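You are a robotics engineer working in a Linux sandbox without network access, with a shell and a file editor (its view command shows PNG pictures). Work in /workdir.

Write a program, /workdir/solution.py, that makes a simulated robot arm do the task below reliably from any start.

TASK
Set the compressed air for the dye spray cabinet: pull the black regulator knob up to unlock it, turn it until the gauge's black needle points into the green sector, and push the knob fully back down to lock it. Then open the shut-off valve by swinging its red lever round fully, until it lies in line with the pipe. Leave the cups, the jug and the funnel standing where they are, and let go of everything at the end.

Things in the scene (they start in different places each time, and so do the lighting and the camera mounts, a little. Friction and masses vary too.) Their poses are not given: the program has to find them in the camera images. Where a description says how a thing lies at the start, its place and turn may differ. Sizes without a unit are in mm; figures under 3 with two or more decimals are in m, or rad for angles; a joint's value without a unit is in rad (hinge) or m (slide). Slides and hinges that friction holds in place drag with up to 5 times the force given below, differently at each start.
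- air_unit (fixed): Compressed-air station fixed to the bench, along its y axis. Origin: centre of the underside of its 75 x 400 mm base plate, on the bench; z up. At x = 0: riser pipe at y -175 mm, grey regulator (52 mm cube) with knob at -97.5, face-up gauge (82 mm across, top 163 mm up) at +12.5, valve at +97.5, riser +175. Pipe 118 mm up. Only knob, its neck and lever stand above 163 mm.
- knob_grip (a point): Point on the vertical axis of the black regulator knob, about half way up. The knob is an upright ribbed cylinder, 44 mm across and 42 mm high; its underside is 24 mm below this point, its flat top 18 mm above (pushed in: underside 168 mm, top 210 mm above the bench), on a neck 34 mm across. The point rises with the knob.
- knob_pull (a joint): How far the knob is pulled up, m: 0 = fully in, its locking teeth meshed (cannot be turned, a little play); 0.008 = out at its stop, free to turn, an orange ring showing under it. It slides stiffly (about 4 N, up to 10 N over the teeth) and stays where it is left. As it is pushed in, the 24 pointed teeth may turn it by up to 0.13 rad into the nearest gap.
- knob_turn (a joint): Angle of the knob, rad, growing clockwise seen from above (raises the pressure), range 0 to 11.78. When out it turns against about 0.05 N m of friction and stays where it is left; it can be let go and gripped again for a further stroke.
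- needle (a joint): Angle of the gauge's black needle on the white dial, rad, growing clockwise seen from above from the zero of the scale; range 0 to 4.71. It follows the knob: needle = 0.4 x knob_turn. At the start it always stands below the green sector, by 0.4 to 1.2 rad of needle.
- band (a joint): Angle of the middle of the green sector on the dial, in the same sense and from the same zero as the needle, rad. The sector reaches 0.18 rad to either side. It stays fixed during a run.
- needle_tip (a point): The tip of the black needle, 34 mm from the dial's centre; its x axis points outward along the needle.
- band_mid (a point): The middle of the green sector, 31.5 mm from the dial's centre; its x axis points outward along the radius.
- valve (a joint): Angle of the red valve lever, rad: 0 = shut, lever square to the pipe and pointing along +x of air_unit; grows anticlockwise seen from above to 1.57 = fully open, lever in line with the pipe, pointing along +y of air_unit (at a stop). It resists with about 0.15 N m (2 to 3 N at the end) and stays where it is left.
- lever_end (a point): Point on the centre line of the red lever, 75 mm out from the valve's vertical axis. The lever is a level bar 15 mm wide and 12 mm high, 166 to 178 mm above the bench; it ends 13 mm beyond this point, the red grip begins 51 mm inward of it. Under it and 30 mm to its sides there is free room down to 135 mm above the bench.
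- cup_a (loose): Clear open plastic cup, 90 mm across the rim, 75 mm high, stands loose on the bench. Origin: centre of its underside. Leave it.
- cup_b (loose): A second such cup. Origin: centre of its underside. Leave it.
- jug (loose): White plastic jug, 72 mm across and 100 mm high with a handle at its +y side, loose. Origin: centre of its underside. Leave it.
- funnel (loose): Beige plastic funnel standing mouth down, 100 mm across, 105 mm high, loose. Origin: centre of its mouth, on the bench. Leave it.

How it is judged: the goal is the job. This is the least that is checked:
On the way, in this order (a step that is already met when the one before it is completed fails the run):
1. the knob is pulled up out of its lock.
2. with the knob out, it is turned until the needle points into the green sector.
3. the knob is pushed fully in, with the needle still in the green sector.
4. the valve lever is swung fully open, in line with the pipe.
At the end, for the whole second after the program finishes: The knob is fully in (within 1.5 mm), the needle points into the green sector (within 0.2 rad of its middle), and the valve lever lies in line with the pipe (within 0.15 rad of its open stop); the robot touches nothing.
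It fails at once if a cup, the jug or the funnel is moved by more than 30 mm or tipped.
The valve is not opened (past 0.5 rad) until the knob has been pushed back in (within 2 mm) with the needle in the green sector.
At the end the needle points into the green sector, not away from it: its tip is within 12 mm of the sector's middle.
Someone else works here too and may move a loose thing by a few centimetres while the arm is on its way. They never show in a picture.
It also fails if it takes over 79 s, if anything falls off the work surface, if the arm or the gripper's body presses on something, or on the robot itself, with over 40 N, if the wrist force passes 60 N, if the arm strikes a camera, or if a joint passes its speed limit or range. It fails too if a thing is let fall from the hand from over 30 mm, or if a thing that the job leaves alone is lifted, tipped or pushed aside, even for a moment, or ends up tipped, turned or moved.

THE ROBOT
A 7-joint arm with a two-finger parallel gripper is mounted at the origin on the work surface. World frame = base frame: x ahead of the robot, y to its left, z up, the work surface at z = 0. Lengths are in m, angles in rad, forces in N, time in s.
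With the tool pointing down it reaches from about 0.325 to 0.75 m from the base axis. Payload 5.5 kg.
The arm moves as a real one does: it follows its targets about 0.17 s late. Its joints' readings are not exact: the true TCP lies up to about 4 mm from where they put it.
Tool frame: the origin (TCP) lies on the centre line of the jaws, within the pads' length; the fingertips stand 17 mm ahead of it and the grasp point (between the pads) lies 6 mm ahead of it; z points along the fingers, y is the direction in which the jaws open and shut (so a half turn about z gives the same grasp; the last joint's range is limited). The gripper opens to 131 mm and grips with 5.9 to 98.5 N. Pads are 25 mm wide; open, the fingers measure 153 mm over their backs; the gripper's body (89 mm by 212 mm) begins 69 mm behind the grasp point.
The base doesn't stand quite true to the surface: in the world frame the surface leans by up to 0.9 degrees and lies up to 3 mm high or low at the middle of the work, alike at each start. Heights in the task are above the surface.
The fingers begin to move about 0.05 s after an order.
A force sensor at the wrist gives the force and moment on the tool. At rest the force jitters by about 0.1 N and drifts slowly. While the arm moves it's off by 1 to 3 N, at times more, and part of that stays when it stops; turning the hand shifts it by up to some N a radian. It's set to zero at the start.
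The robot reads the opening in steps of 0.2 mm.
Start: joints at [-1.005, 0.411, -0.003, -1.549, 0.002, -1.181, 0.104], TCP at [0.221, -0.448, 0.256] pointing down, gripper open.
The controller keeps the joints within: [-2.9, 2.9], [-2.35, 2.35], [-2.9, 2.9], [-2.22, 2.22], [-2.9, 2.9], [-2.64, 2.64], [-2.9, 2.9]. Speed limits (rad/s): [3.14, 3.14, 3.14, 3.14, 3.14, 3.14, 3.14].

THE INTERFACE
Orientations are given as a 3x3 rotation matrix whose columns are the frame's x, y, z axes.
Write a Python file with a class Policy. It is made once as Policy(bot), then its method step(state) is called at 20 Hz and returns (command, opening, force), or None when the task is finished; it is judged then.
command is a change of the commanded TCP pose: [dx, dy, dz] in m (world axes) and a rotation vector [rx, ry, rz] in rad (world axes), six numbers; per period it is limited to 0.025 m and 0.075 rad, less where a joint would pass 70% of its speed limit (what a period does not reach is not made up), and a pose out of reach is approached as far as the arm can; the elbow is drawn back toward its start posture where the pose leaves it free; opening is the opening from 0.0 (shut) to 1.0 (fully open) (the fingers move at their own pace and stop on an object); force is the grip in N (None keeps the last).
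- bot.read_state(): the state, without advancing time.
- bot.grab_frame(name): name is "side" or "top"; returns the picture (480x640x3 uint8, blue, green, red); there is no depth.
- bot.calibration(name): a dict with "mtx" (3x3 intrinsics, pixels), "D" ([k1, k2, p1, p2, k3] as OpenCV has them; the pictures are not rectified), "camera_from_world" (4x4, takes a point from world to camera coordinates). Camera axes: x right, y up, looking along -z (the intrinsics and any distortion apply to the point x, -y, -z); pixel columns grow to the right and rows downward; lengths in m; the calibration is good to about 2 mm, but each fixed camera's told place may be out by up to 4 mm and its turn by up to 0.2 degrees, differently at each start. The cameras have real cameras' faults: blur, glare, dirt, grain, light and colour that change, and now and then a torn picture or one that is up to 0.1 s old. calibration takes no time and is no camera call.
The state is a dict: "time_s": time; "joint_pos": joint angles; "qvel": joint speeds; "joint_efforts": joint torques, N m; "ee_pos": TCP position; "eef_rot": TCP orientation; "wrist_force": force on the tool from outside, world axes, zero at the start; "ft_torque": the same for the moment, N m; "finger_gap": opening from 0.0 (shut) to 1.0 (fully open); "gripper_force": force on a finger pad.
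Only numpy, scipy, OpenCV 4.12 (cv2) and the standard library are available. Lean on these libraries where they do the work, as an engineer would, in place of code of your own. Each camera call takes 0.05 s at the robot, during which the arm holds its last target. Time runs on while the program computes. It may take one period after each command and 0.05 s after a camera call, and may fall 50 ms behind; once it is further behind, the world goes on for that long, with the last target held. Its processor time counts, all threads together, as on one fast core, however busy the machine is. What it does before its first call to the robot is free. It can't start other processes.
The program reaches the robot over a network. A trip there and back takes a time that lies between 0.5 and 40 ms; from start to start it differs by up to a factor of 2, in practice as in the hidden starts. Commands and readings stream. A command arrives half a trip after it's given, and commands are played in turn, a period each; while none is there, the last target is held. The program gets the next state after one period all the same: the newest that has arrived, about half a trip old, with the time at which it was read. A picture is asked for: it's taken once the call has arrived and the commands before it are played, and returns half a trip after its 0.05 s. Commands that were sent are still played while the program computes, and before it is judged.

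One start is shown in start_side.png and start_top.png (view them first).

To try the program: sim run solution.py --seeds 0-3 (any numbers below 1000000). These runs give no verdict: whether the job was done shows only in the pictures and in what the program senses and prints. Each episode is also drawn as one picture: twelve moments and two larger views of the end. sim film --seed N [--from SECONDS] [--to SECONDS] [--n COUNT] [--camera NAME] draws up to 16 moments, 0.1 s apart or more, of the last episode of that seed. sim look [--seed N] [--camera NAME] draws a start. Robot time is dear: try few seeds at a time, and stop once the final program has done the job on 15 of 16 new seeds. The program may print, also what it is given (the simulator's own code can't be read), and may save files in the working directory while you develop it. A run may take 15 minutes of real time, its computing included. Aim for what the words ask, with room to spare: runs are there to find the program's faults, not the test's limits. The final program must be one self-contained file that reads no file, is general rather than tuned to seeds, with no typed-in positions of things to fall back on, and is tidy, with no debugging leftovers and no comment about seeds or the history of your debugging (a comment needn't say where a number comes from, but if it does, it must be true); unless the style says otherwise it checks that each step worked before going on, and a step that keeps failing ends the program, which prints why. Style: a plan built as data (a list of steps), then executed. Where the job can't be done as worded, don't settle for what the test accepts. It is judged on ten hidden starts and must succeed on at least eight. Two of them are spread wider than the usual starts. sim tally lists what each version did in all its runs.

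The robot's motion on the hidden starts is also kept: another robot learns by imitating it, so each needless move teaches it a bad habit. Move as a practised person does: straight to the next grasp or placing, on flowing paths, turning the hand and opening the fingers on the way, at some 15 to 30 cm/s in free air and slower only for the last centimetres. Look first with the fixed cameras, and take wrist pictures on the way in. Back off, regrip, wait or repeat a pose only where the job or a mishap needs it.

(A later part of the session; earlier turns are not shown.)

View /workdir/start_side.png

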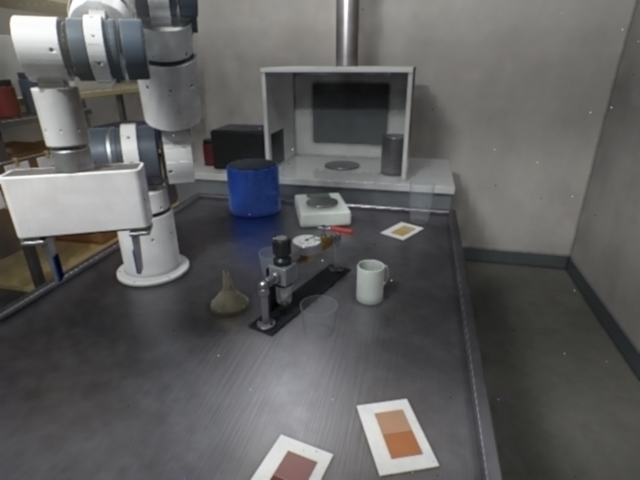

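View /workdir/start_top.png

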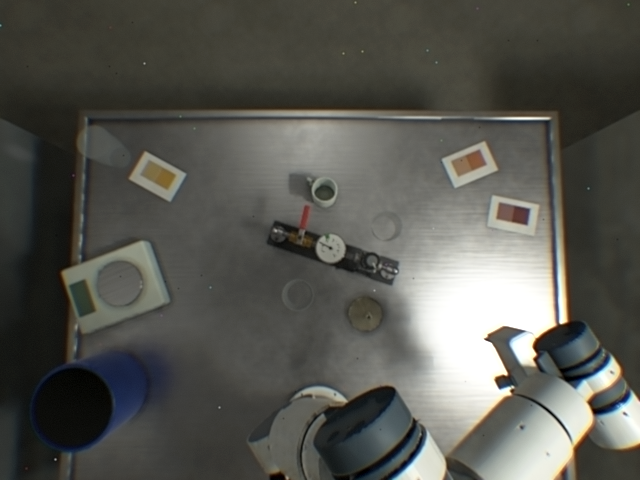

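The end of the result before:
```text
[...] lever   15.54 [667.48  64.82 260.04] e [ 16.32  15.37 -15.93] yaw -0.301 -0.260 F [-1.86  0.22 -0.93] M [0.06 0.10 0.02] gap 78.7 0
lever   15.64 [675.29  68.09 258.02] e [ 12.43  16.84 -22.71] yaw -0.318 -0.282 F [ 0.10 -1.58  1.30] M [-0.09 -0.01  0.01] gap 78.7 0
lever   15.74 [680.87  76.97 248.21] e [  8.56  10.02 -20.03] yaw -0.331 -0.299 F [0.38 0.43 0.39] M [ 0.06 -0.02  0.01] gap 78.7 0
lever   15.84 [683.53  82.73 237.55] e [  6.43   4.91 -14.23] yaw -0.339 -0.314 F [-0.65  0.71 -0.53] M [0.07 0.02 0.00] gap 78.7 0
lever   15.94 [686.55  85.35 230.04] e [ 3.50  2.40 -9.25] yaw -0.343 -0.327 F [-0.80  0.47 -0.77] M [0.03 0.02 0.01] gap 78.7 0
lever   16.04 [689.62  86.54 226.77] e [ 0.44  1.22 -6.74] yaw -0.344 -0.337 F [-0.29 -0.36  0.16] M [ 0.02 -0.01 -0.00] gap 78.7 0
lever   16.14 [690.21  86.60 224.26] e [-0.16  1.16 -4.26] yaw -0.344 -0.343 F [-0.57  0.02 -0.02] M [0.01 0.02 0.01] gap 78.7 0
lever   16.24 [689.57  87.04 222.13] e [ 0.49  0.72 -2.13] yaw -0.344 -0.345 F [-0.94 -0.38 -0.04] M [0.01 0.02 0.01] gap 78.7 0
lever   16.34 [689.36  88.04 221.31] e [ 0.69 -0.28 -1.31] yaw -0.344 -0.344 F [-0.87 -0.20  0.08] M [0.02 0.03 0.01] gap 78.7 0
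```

```bash
cd /workdir; python3 -c "import matplotlib" ; cat > j.py <<'E'
import pickle,sys,numpy as np,cv2
np.set_printoptions(precision=2,suppress=True,linewidth=220,floatmode='fixed')
log,pics,cal=pickle.load(open(sys.argv[1],'rb'))
q0=log[80][1]['joint_pos'];print(q0)
for i,(tag,st,p,yaw) in enumerate(log):
    if i%2==0 and 2.6<st['time_s']<14.5: print('%-6s %.2f'%(tag,st['time_s']),(p-st['ee_pos'])*1e3,st['wrist_force'],st['joint_efforts'][:6],(st['joint_pos']-q0)[[0,1,3,5]]*1e3)
k=list(pics);print(k)
cv2.imwrite('z.png',cv2.vconcat([cv2.hconcat([pics[n][0] for n in('at','w12','w20')]),cv2.hconcat([pics['w26'][0],pics['lever'][0],pics['at'][1]])]))
E
python3 j.py $(ls data/e*|tail -1)
```

View /workdir/z.png

View /workdir/pics/film_13_0.png

```text
[-0.17  0.54  0.20 -1.51 -0.12 -1.11  0.08]
go     2.63 [  0.52   0.84 -19.56] [-1.06 -0.22 -0.07] [ 11.19 -38.07  -9.53  12.89  -5.62   2.20] [-74.00 -57.30   3.84 -69.93]
go     2.73 [ -0.89  -2.00 -16.55] [-0.59  0.50 -0.92] [ 11.07 -38.83 -18.46  12.92  -5.64   2.06] [-69.23 -47.74  -5.35 -51.14]
go     2.83 [ -1.12  -2.11 -13.23] [-0.71  0.17  0.10] [ 11.15 -37.50 -17.32  12.54  -5.56   2.01] [-64.78 -39.49 -13.37 -34.58]
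go     2.93 [-0.17 -0.61 -9.17] [-0.86 -0.10 -0.29] [ 12.51 -40.14 -15.20  13.45  -4.65   2.05] [-60.60 -31.67 -20.30 -21.13]
go     3.03 [ 0.27  0.44 -5.72] [-0.83 -0.62 -0.19] [ 12.42 -41.21 -15.70  13.33  -2.05   1.98] [-55.84 -25.31 -24.24 -11.24]
go     3.13 [ 0.35  1.38 -3.29] [-1.15 -0.24 -0.51] [ 12.02 -41.01 -16.10  13.13   2.55   1.97] [-50.66 -20.66 -25.54  -4.86]
go     3.23 [ 0.85  1.28 -1.52] [-0.98 -0.65 -0.50] [ 12.17 -40.10 -15.93  16.69   1.98   1.96] [-45.38 -17.40 -25.48  -1.36]
go     3.33 [ 2.03  0.79 -0.10] [-1.03 -0.33 -0.13] [ 11.67 -39.91 -16.25  24.79   1.98   2.02] [-39.95 -14.91 -25.45   0.02]
go     3.43 [3.28 0.59 0.89] [-1.77 -0.32 -0.34] [ 11.61 -39.73 -16.10  31.05   1.93   2.11] [-34.71 -12.82 -24.96   0.27]
go     3.53 [2.39 0.57 0.45] [-1.07 -0.02 -0.22] [ 11.69 -39.47 -16.27  28.87   2.03   2.12] [-29.71 -11.02 -20.43   0.38]
go     3.63 [1.68 0.54 0.10] [-1.52 -0.33 -0.49] [ 11.65 -39.37 -16.37  28.87   2.01   1.95] [-24.90  -9.26 -16.33   0.38]
close  3.73 [ 1.37  0.51 -0.02] [-1.22 -0.20 -0.38] [ 11.65 -39.67 -16.46  29.06   1.99   1.69] [-20.27  -7.52 -13.05   0.36]
close  3.95 [ 0.96  0.46 -0.12] [-1.27 -0.24 -0.25] [ 12.22 -39.72 -17.05  29.24   2.08   0.99] [-13.31  -4.89  -8.38   0.37]
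close  4.05 [ 0.83  0.44 -0.21] [-1.29 -0.30 -0.32] [ 12.70 -39.17 -17.47  29.24   2.05   0.56] [-10.92  -4.05  -6.70   0.35]
close  4.15 [ 0.72  0.57 -0.25] [-1.55 -0.02 -0.06] [ 12.11 -39.68 -16.76  29.11   2.02   0.05] [-7.41 -2.73 -4.46  0.36]
close  4.25 [ 0.76  1.01 -0.35] [-1.87 -2.06  1.05] [ 12.45 -39.63 -15.80  29.00   2.44  -0.50] [-3.70 -1.37 -2.16  0.12]
close  4.35 [ 0.75  1.01 -0.35] [-2.33 -2.29  1.18] [ 12.73 -39.38 -15.63  29.16   2.58  -1.09] [0.00 0.00 0.00 0.00]
close  4.45 [ 0.75  1.00 -0.33] [-2.85 -2.29  1.84] [ 13.01 -39.21 -15.32  29.28   2.70  -1.69] [ 3.61  1.38  2.13 -0.17]
close  4.55 [ 0.75  1.01 -0.33] [-2.34 -2.77  1.83] [ 13.28 -39.36 -15.15  29.13   2.88  -1.70] [ 7.08  2.77  4.32 -0.53]
close  4.65 [ 0.75  1.00 -0.34] [-2.03 -3.19  1.53] [ 13.56 -39.59 -15.02  29.01   3.06  -1.82] [10.39  4.10  6.43 -0.89]
close  4.75 [ 0.76  1.00 -0.35] [-1.81 -4.07  1.57] [ 13.80 -39.65 -14.87  28.88   3.21  -1.94] [13.59  5.36  8.41 -1.19]
close  4.85 [ 0.77  0.99 -0.34] [-1.53 -4.56  1.06] [ 14.05 -39.77 -14.69  28.79   3.39  -2.04] [16.64  6.59 10.27 -1.45]
close  4.95 [ 0.78  1.00 -0.35] [-1.19 -4.70  0.88] [ 14.30 -39.84 -14.54  28.67   3.57  -2.11] [19.59  7.75 12.08 -1.68]
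centre 5.05 [ 0.79  0.94 -0.34] [-1.23 -5.32  0.91] [ 14.57 -39.94 -14.40  28.58   3.70  -2.23] [22.42  8.88 13.78 -1.91]
centre 5.15 [ 0.79  0.83 -0.35] [-1.06 -5.45  0.65] [ 14.57 -39.98 -14.35  28.55   3.79  -2.26] [25.14  9.97 15.44 -2.11]
centre 5.25 [ 0.79  0.73 -0.35] [-1.18 -5.70  0.82] [ 14.54 -40.00 -14.46  28.55   3.73  -2.23] [27.68 11.02 17.05 -2.31]
centre 5.35 [ 0.80  0.64 -0.34] [-0.92 -4.89  1.41] [ 14.45 -40.00 -14.60  28.54   3.67  -2.21] [30.08 12.06 18.62 -2.55]
centre 5.45 [ 0.80  0.55 -0.35] [-1.02 -5.08  1.21] [ 14.46 -39.99 -14.66  28.47   3.68  -2.26] [32.35 13.05 20.16 -2.79]
centre 5.55 [ 0.81  0.46 -0.34] [-0.79 -5.30  1.50] [ 14.43 -39.96 -14.73  28.36   3.69  -2.31] [34.53 14.02 21.62 -3.03]
centre 5.65 [ 0.83  0.37 -0.33] [-0.91 -4.98  1.50] [ 14.39 -39.91 -14.81  28.27   3.69  -2.36] [36.61 14.96 23.02 -3.27]
centre 5.75 [ 0.84  0.27 -0.34] [-0.63 -4.98  1.44] [ 14.30 -39.84 -14.95  28.16   3.65  -2.40] [38.62 15.85 24.39 -3.53]
centre 5.85 [ 0.86  0.20 -0.33] [-0.62 -4.77  1.80] [ 14.14 -39.76 -15.09  28.08   3.59  -2.40] [40.54 16.73 25.70 -3.74]
centre 5.95 [ 0.87  0.13 -0.32] [-0.49 -4.45  2.06] [ 13.98 -39.64 -15.30  27.97   3.51  -2.42] [42.37 17.59 26.97 -3.97]
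centre 6.05 [ 0.88  0.05 -0.33] [-0.69 -4.16  2.54] [ 13.76 -39.53 -15.52  27.89   3.40  -2.41] [44.14 18.41 28.21 -4.21]
centre 6.15 [ 0.89  0.01 -0.33] [-0.46 -3.68  2.72] [ 13.50 -39.40 -15.77  27.81   3.27  -2.40] [45.83 19.20 29.40 -4.43]
centre 6.25 [ 0.91 -0.03 -0.32] [-0.79 -3.00  3.26] [ 13.24 -39.24 -16.07  27.73   3.13  -2.38] [47.43 19.99 30.54 -4.65]
grip   6.35 [ 0.91 -0.01 -0.32] [-0.75 -2.42  3.88] [ 13.00 -39.07 -16.31  27.65   2.98  -2.36] [49.00 20.72 31.63 -4.85]
grip   6.45 [ 0.90  0.01 -0.32] [-0.94 -2.00  4.02] [ 12.72 -38.94 -16.61  27.58   2.84  -2.34] [50.53 21.44 32.69 -5.04]
grip   6.55 [ 0.90  0.01 -0.31] [-0.86 -1.66  4.42] [ 12.43 -38.78 -16.86  27.50   2.71  -2.34] [52.03 22.12 33.65 -5.16]
pull   6.65 [0.90 0.02 0.18] [-1.02 -1.24  4.50] [ 12.15 -38.72 -17.09  27.44   2.57  -2.33] [53.50 22.75 34.57 -5.29]
pull   6.75 [0.92 0.02 0.68] [-0.39 -0.83  3.88] [ 11.92 -39.51 -17.33  27.66   2.46  -2.49] [54.86 23.38 35.49 -5.49]
pull   6.85 [0.95 0.01 1.15] [ 0.66 -1.21  0.01] [ 12.01 -41.27 -17.74  28.28   2.30  -2.90] [56.07 23.97 36.47 -5.89]
pull   6.95 [ 1.02 -0.00  1.61] [ 1.83 -1.42 -5.23] [ 12.15 -43.93 -18.21  29.19   2.17  -3.51] [57.17 24.56 37.50 -6.46]
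pull   7.05 [ 1.10 -0.03  2.04] [  3.83  -2.30 -12.09] [ 12.35 -47.33 -18.72  30.34   2.00  -4.23] [58.24 25.12 38.55 -7.09]
pull   7.15 [ 1.15 -0.04  2.10] [  3.88  -1.94 -13.23] [ 12.36 -48.21 -18.93  30.54   1.88  -4.33] [59.29 25.24 40.03 -8.46]
pull   7.25 [ 1.22 -0.04  2.09] [  3.82  -1.92 -13.31] [ 12.24 -47.83 -18.93  30.61   1.90  -4.29] [60.32 25.27 41.56 -9.98]
pull   7.35 [ 1.28 -0.06  2.04] [  3.97  -1.67 -12.65] [ 12.18 -48.12 -19.01  30.78   1.82  -4.26] [ 61.32  25.22  43.05 -11.50]
pull   7.45 [ 1.32 -0.08  1.94] [  3.85  -1.55 -12.81] [ 11.98 -51.61 -19.25  30.74   1.71  -4.18] [ 62.34  25.24  44.84 -13.42]
pull   7.55 [ 1.38 -0.06  1.82] [  3.61  -0.93 -12.71] [ 11.65 -55.06 -19.48  30.82   1.51  -4.11] [ 63.30  25.24  46.63 -15.37]
pull   7.65 [ 1.42 -0.07  1.77] [  3.36  -0.64 -12.80] [ 11.40 -58.68 -19.73  30.99   1.35  -3.99] [ 64.24  25.24  48.24 -17.07]
pull   7.75 [ 1.46 -0.07  1.76] [  3.01   0.09 -13.06] [ 11.17 -62.44 -19.97  31.18   1.19  -3.91] [ 65.11  25.26  49.75 -18.68]
pull   7.85 [ 1.50 -0.06  1.78] [  2.91   0.44 -12.96] [ 10.94 -66.43 -20.22  31.34   1.01  -3.82] [ 65.91  25.27  51.19 -20.17]
pull   7.95 [ 1.54 -0.03  1.80] [  2.71   1.05 -12.86] [ 10.73 -70.68 -20.45  31.53   0.82  -3.68] [ 66.69  25.27  52.58 -21.67]
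pull   8.05 [ 1.56 -0.01  1.83] [  2.41   1.65 -13.06] [ 10.52 -75.26 -20.66  31.72   0.66  -3.59] [ 67.42  25.28  53.93 -23.07]
pull   8.15 [1.60 0.02 1.90] [  1.96   1.96 -12.73] [ 10.33 -80.21 -20.86  31.92   0.50  -3.47] [ 68.15  25.30  55.23 -24.45]
pull   8.25 [1.62 0.05 1.96] [  1.68   1.95 -12.58] [ 10.12 -85.60 -21.06  32.11   0.35  -3.37] [ 68.81  25.31  56.52 -25.82]
pull   8.35 [1.64 0.08 2.02] [  1.12   2.26 -12.36] [  9.95 -91.46 -21.21  32.27   0.22  -3.24] [ 69.48  25.30  57.78 -27.16]
pull   8.45 [1.66 0.12 2.10] [  0.97   2.93 -12.42] [  9.79 -97.84 -21.39  32.44   0.09  -3.14] [ 70.12  25.30  59.00 -28.49]
pull   8.55 [1.68 0.16 2.20] [  0.58   3.10 -12.85] [   9.66 -104.79  -21.51   32.62   -0.02   -3.02] [ 70.74  25.32  60.19 -29.80]
pull   8.65 [1.69 0.19 2.23] [  0.61   2.91 -13.18] [   9.65 -106.20  -21.71   32.91   -0.12   -2.97] [ 71.31  25.16  61.28 -31.03]
pull   8.75 [1.77 0.21 2.40] [  1.81   2.44 -20.69] [   9.95 -108.50  -22.01   34.94   -0.26   -3.54] [ 71.73  24.75  61.55 -31.38]
pull   8.85 [1.87 0.21 2.78] [  3.65   1.41 -30.16] [  10.40 -113.59  -22.43   36.76   -0.42   -4.22] [ 72.14  24.79  61.95 -31.79]
pull   8.95 [1.90 0.20 2.64] [  5.02   0.33 -39.15] [  10.78 -117.39  -22.73   38.34   -0.56   -4.86] [ 72.54  24.95  62.61 -32.46]
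pull   9.05 [1.92 0.20 2.59] [  6.07  -0.59 -43.09] [  11.16 -117.98  -22.94   39.32   -0.60   -5.25] [ 72.93  25.15  63.07 -32.78]
pull   9.15 [1.94 0.17 2.56] [  6.60  -0.85 -45.15] [  11.27 -116.65  -23.02   39.79   -0.63   -5.46] [ 73.38  25.27  63.30 -32.83]
relax  9.25 [2.03 0.16 2.08] [  6.85  -0.96 -46.66] [  11.36 -115.05  -23.07   40.13   -0.63   -5.61] [ 73.85  25.38  63.47 -32.75]
relax  9.35 [2.13 0.17 1.58] [  7.51  -1.28 -48.07] [  11.45 -110.97  -23.15   40.27   -0.63   -5.32] [ 74.30  25.44  63.59 -32.65]
relax  9.45 [2.25 0.15 1.09] [  8.03  -1.32 -49.05] [  11.46 -105.55  -23.28   40.28   -0.64   -4.60] [ 74.78  25.50  63.62 -32.48]
relax  9.55 [2.37 0.14 0.58] [  8.64  -1.44 -49.72] [ 11.47 -99.72 -23.39  40.13  -0.62  -3.73] [ 75.23  25.54  63.65 -32.29]
relax  9.65 [2.49 0.11 0.07] [  9.18  -1.82 -50.47] [ 11.49 -93.75 -23.50  39.88  -0.62  -2.81] [ 75.69  25.57  63.66 -32.11]
turn   9.75 [2.51 0.11 0.07] [  9.63  -1.93 -51.38] [ 11.49 -87.75 -23.63  39.67  -0.62  -1.84] [ 76.11  25.63  63.69 -31.95]
turn   9.85 [2.48 0.12 0.06] [  9.45  -1.60 -51.07] [ 11.48 -84.56 -23.56  39.86  -0.67  -1.91] [ 76.53  25.61  63.61 -31.52]
turn   9.95 [2.51 0.12 0.07] [  9.39  -1.66 -51.38] [ 11.51 -82.87 -23.61  40.36  -0.68  -1.90] [ 76.93  25.66  63.57 -31.27]
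push   10.17 [ 2.63  0.08 -0.46] [  9.53  -1.83 -52.27] [ 11.47 -80.91 -23.57  41.28  -0.68  -2.04] [ 77.62  25.69  63.58 -30.90]
push   10.27 [ 2.72  0.07 -0.96] [  9.58  -1.61 -52.45] [ 11.71 -77.21 -23.78  41.22  -0.67  -1.95] [ 77.77  25.68  63.55 -30.73]
push   10.37 [ 2.82  0.06 -1.45] [  8.75  -1.66 -51.90] [ 11.59 -71.72 -23.67  41.00  -0.72  -1.72] [ 78.04  25.67  63.46 -30.42]
push   10.47 [ 2.89  0.06 -1.95] [  8.42  -1.33 -51.42] [ 11.51 -65.90 -23.60  40.69  -0.79  -1.45] [ 78.36  25.67  63.38 -30.04]
push   10.57 [ 2.94  0.07 -2.43] [  6.85  -1.14 -48.55] [ 11.32 -66.19 -23.45  40.30  -0.82  -1.02] [ 78.73  25.80  63.48 -29.78]
push   10.67 [ 2.97  0.06 -2.87] [  5.70  -0.02 -42.67] [ 10.90 -63.89 -23.28  39.81  -0.78  -0.45] [ 79.20  26.16  63.80 -29.78]
push   10.77 [ 2.98  0.09 -3.34] [  4.16   0.74 -38.32] [ 10.64 -61.58 -23.09  39.22  -0.79   0.03] [ 79.65  26.37  64.00 -29.64]
push   10.87 [ 2.95  0.12 -3.76] [  1.62   1.92 -32.00] [ 10.30 -55.83 -22.93  39.03  -0.90   0.97] [ 80.17  26.76  64.30 -29.47]
push   10.97 [ 2.75  0.21 -4.10] [ -4.07   4.68 -18.36] [  9.20 -52.06 -22.30  36.88  -1.12   3.20] [ 80.87  27.98  65.78 -30.26]
push   11.07 [ 2.60  0.28 -4.45] [-7.02  6.36 -8.17] [  8.51 -48.93 -21.92  35.18  -1.09   4.57] [ 81.56  28.91  66.77 -30.77]
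push   11.17 [ 2.49  0.35 -4.91] [-8.69  6.56 -5.12] [  8.38 -45.67 -21.69  33.67  -1.07   4.95] [ 82.11  29.11  66.87 -30.49]
push   11.27 [ 2.38  0.43 -5.37] [-9.75  7.01 -2.40] [  8.31 -44.45 -21.45  31.73  -1.07   5.48] [ 82.61  29.26  66.91 -30.16]
push   11.37 [ 2.25  0.51 -5.82] [-11.33   7.34   0.51] [  8.20 -43.19 -21.25  29.57  -1.05   6.03] [ 83.12  29.45  66.96 -29.82]
push   11.47 [ 2.10  0.60 -6.30] [-12.67   7.71   2.85] [  8.11 -41.98 -21.00  27.28  -1.04   6.58] [ 83.62  29.58  67.01 -29.46]
push   11.57 [ 1.92  0.67 -6.76] [-13.81   8.12   5.59] [  8.04 -40.85 -20.76  24.86  -1.05   7.14] [ 84.14  29.74  67.04 -29.08]
push   11.67 [ 1.75  0.75 -7.23] [-15.37   8.12   8.00] [  7.96 -39.79 -20.51  22.28  -1.03   7.70] [ 84.67  29.85  67.04 -28.69]
push   11.77 [ 1.55  0.84 -7.69] [-16.57   8.51  10.13] [  7.88 -38.78 -20.26  19.59  -1.00   8.25] [ 85.20  29.99  67.04 -28.26]
push   11.87 [ 1.36  0.94 -8.12] [-18.00   8.56  11.41] [  7.86 -37.98 -20.04  16.77  -1.02   8.73] [ 85.70  30.13  66.95 -27.76]
push   11.97 [ 1.22  1.00 -8.21] [-17.38   8.70  11.23] [  8.00 -38.21 -20.00  17.71  -0.94   8.59] [ 86.18  30.45  66.11 -26.28]
push   12.07 [ 1.07  1.09 -8.23] [-16.69   8.04  11.23] [  8.08 -38.33 -19.96  17.51  -0.85   8.47] [ 86.65  30.78  65.08 -24.55]
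push   12.17 [ 0.94  1.16 -8.28] [-16.69   8.08  11.16] [  8.15 -38.21 -19.90  17.32  -0.77   8.33] [ 87.11  31.10  64.09 -22.88]
push   12.27 [ 0.80  1.23 -8.34] [-16.55   7.67  11.22] [  8.25 -38.18 -19.85  17.14  -0.70   8.21] [ 87.57  31.39  63.10 -21.24]
push   12.37 [ 0.66  1.30 -8.38] [-15.94   7.89  11.33] [  8.33 -38.15 -19.80  16.99  -0.60   8.10] [ 88.01  31.72  62.15 -19.60]
push   12.47 [ 0.53  1.39 -8.43] [-15.87   7.93  11.45] [  8.40 -38.11 -19.73  16.81  -0.53   7.98] [ 88.45  32.04  61.17 -17.94]
push   12.57 [ 0.40  1.44 -8.48] [-15.39   7.71  11.14] [  8.49 -38.07 -19.70  16.67  -0.45   7.86] [ 88.89  32.37  60.20 -16.31]
push   12.67 [ 0.28  1.53 -8.52] [-15.41   7.10  11.33] [  8.58 -38.02 -19.66  16.51  -0.36   7.73] [ 89.29  32.69  59.24 -14.67]
push   12.77 [ 0.22  1.57 -8.32] [-14.79   6.99  11.42] [  8.65 -38.01 -19.61  16.34  -0.30   7.62] [ 89.71  33.03  58.30 -13.07]
push   12.87 [ 0.23  1.57 -7.88] [-14.53   6.81  11.37] [  8.61 -38.20 -19.49  16.39  -0.24   7.44] [ 90.10  33.37  57.39 -11.51]
push   12.97 [ 0.23  1.55 -7.63] [-14.27   6.57  11.49] [  8.68 -38.30 -19.52  16.28  -0.20   7.41] [ 90.40  33.61  56.96 -10.67]
open   13.07 [ 0.23  1.55 -7.56] [-14.01   6.81  11.31] [  8.75 -38.12 -19.54  16.19  -0.19   7.41] [ 90.58  33.71  56.90 -10.43]
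open   13.17 [-2.83  2.39 -7.80] [-1.79 -0.72  1.60] [  9.17 -40.37 -19.00  16.37  -0.10   1.82] [90.43 34.48 58.52 -4.00]
open   13.27 [-3.81  2.70 -7.12] [-0.12 -0.41  0.24] [ 10.37 -38.03 -16.86  11.49   1.01   1.76] [90.18 35.32 57.74  0.40]
open   13.37 [-1.73  2.69 -4.73] [-1.23 -0.32  0.11] [ 10.95 -42.17 -15.12  12.80   2.33   2.29] [90.06 37.77 54.57  0.27]
open   13.47 [-0.38  2.03 -2.63] [-1.46  0.30 -0.12] [ 12.27 -43.99 -13.44  12.93   1.76   2.08] [90.28 39.85 51.91  1.25]
open   13.57 [ 0.33  2.03 -1.63] [-1.62 -0.28 -0.03] [ 13.49 -43.13 -12.17  12.60   1.99   2.10] [90.05 40.89 50.68  1.67]
lever  13.67 [ 0.65  1.58 -1.04] [-1.01 -0.22 -0.05] [ 11.56 -42.59 -11.02  12.47   1.92   2.06] [90.46 41.38 49.95  1.97]
lever  13.88 [0.98 1.03 0.55] [-1.00 -0.35 -0.25] [ 11.54 -42.45  -8.86  12.48   1.95   2.06] [91.11 41.82 49.22  2.24]
lever  13.98 [1.08 1.07 4.18] [-1.11 -0.29  0.22] [ 11.67 -46.20  -8.13  14.16   1.96   1.12] [91.14 41.83 49.20  2.24]
lever  14.08 [ 1.66  1.58 11.12] [-0.77 -0.26  0.13] [ 11.77 -64.50  -7.43  23.57   1.97  -3.15] [91.23 41.85 49.19  2.15]
lever  14.18 [ 6.14  3.35 20.79] [-1.93 -0.22 -0.47] [  12.12 -104.86   -5.85   34.12    1.81   -2.36] [91.53 42.01 50.94 -7.82]
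lever  14.28 [ 9.48  7.78 27.65] [-1.35 -0.41 -1.01] [  14.03 -111.37   -1.01   33.77    1.72   -2.82] [ 92.34  38.95  63.20 -24.98]
lever  14.38 [13.72 15.50 29.05] [-1.15 -1.31 -0.24] [ 15.14 -96.36  10.67  33.40   0.81  -2.88] [ 95.18  29.94  84.46 -50.65]
['at', 'turned', 'open', 'w12', 'w20', 'w26', 'lever']
Traceback (most recent call last):
  File "<string>", line 1, in <module>
    import matplotlib
ModuleNotFoundError: No module named 'matplotlib'
```

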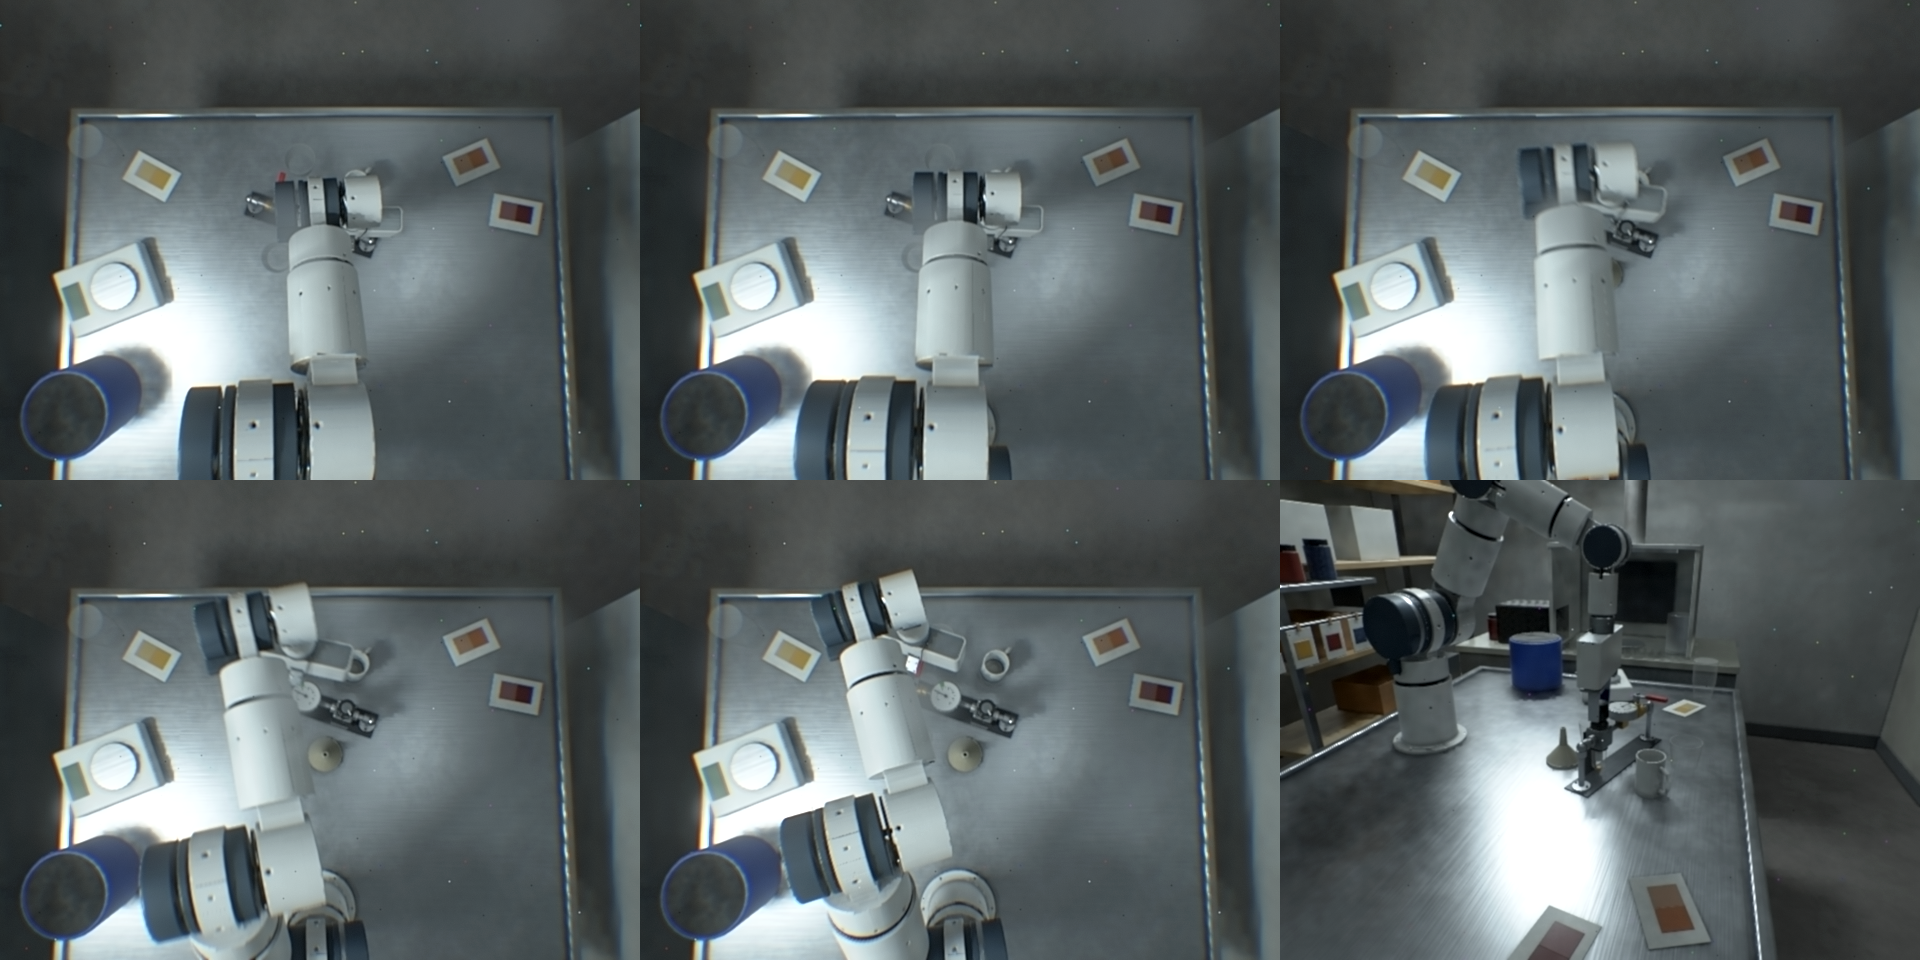

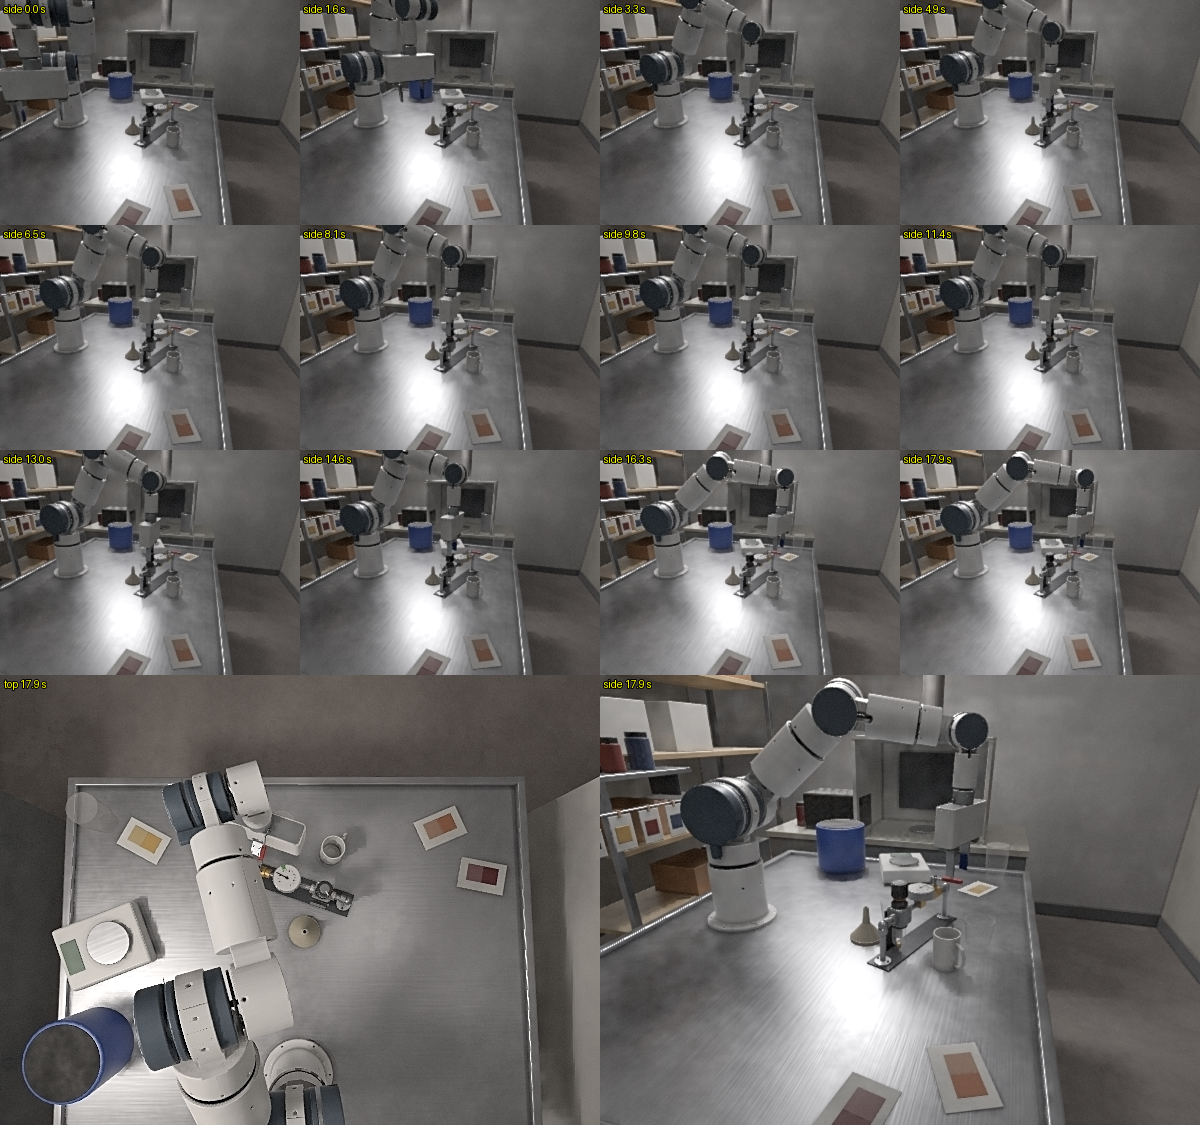

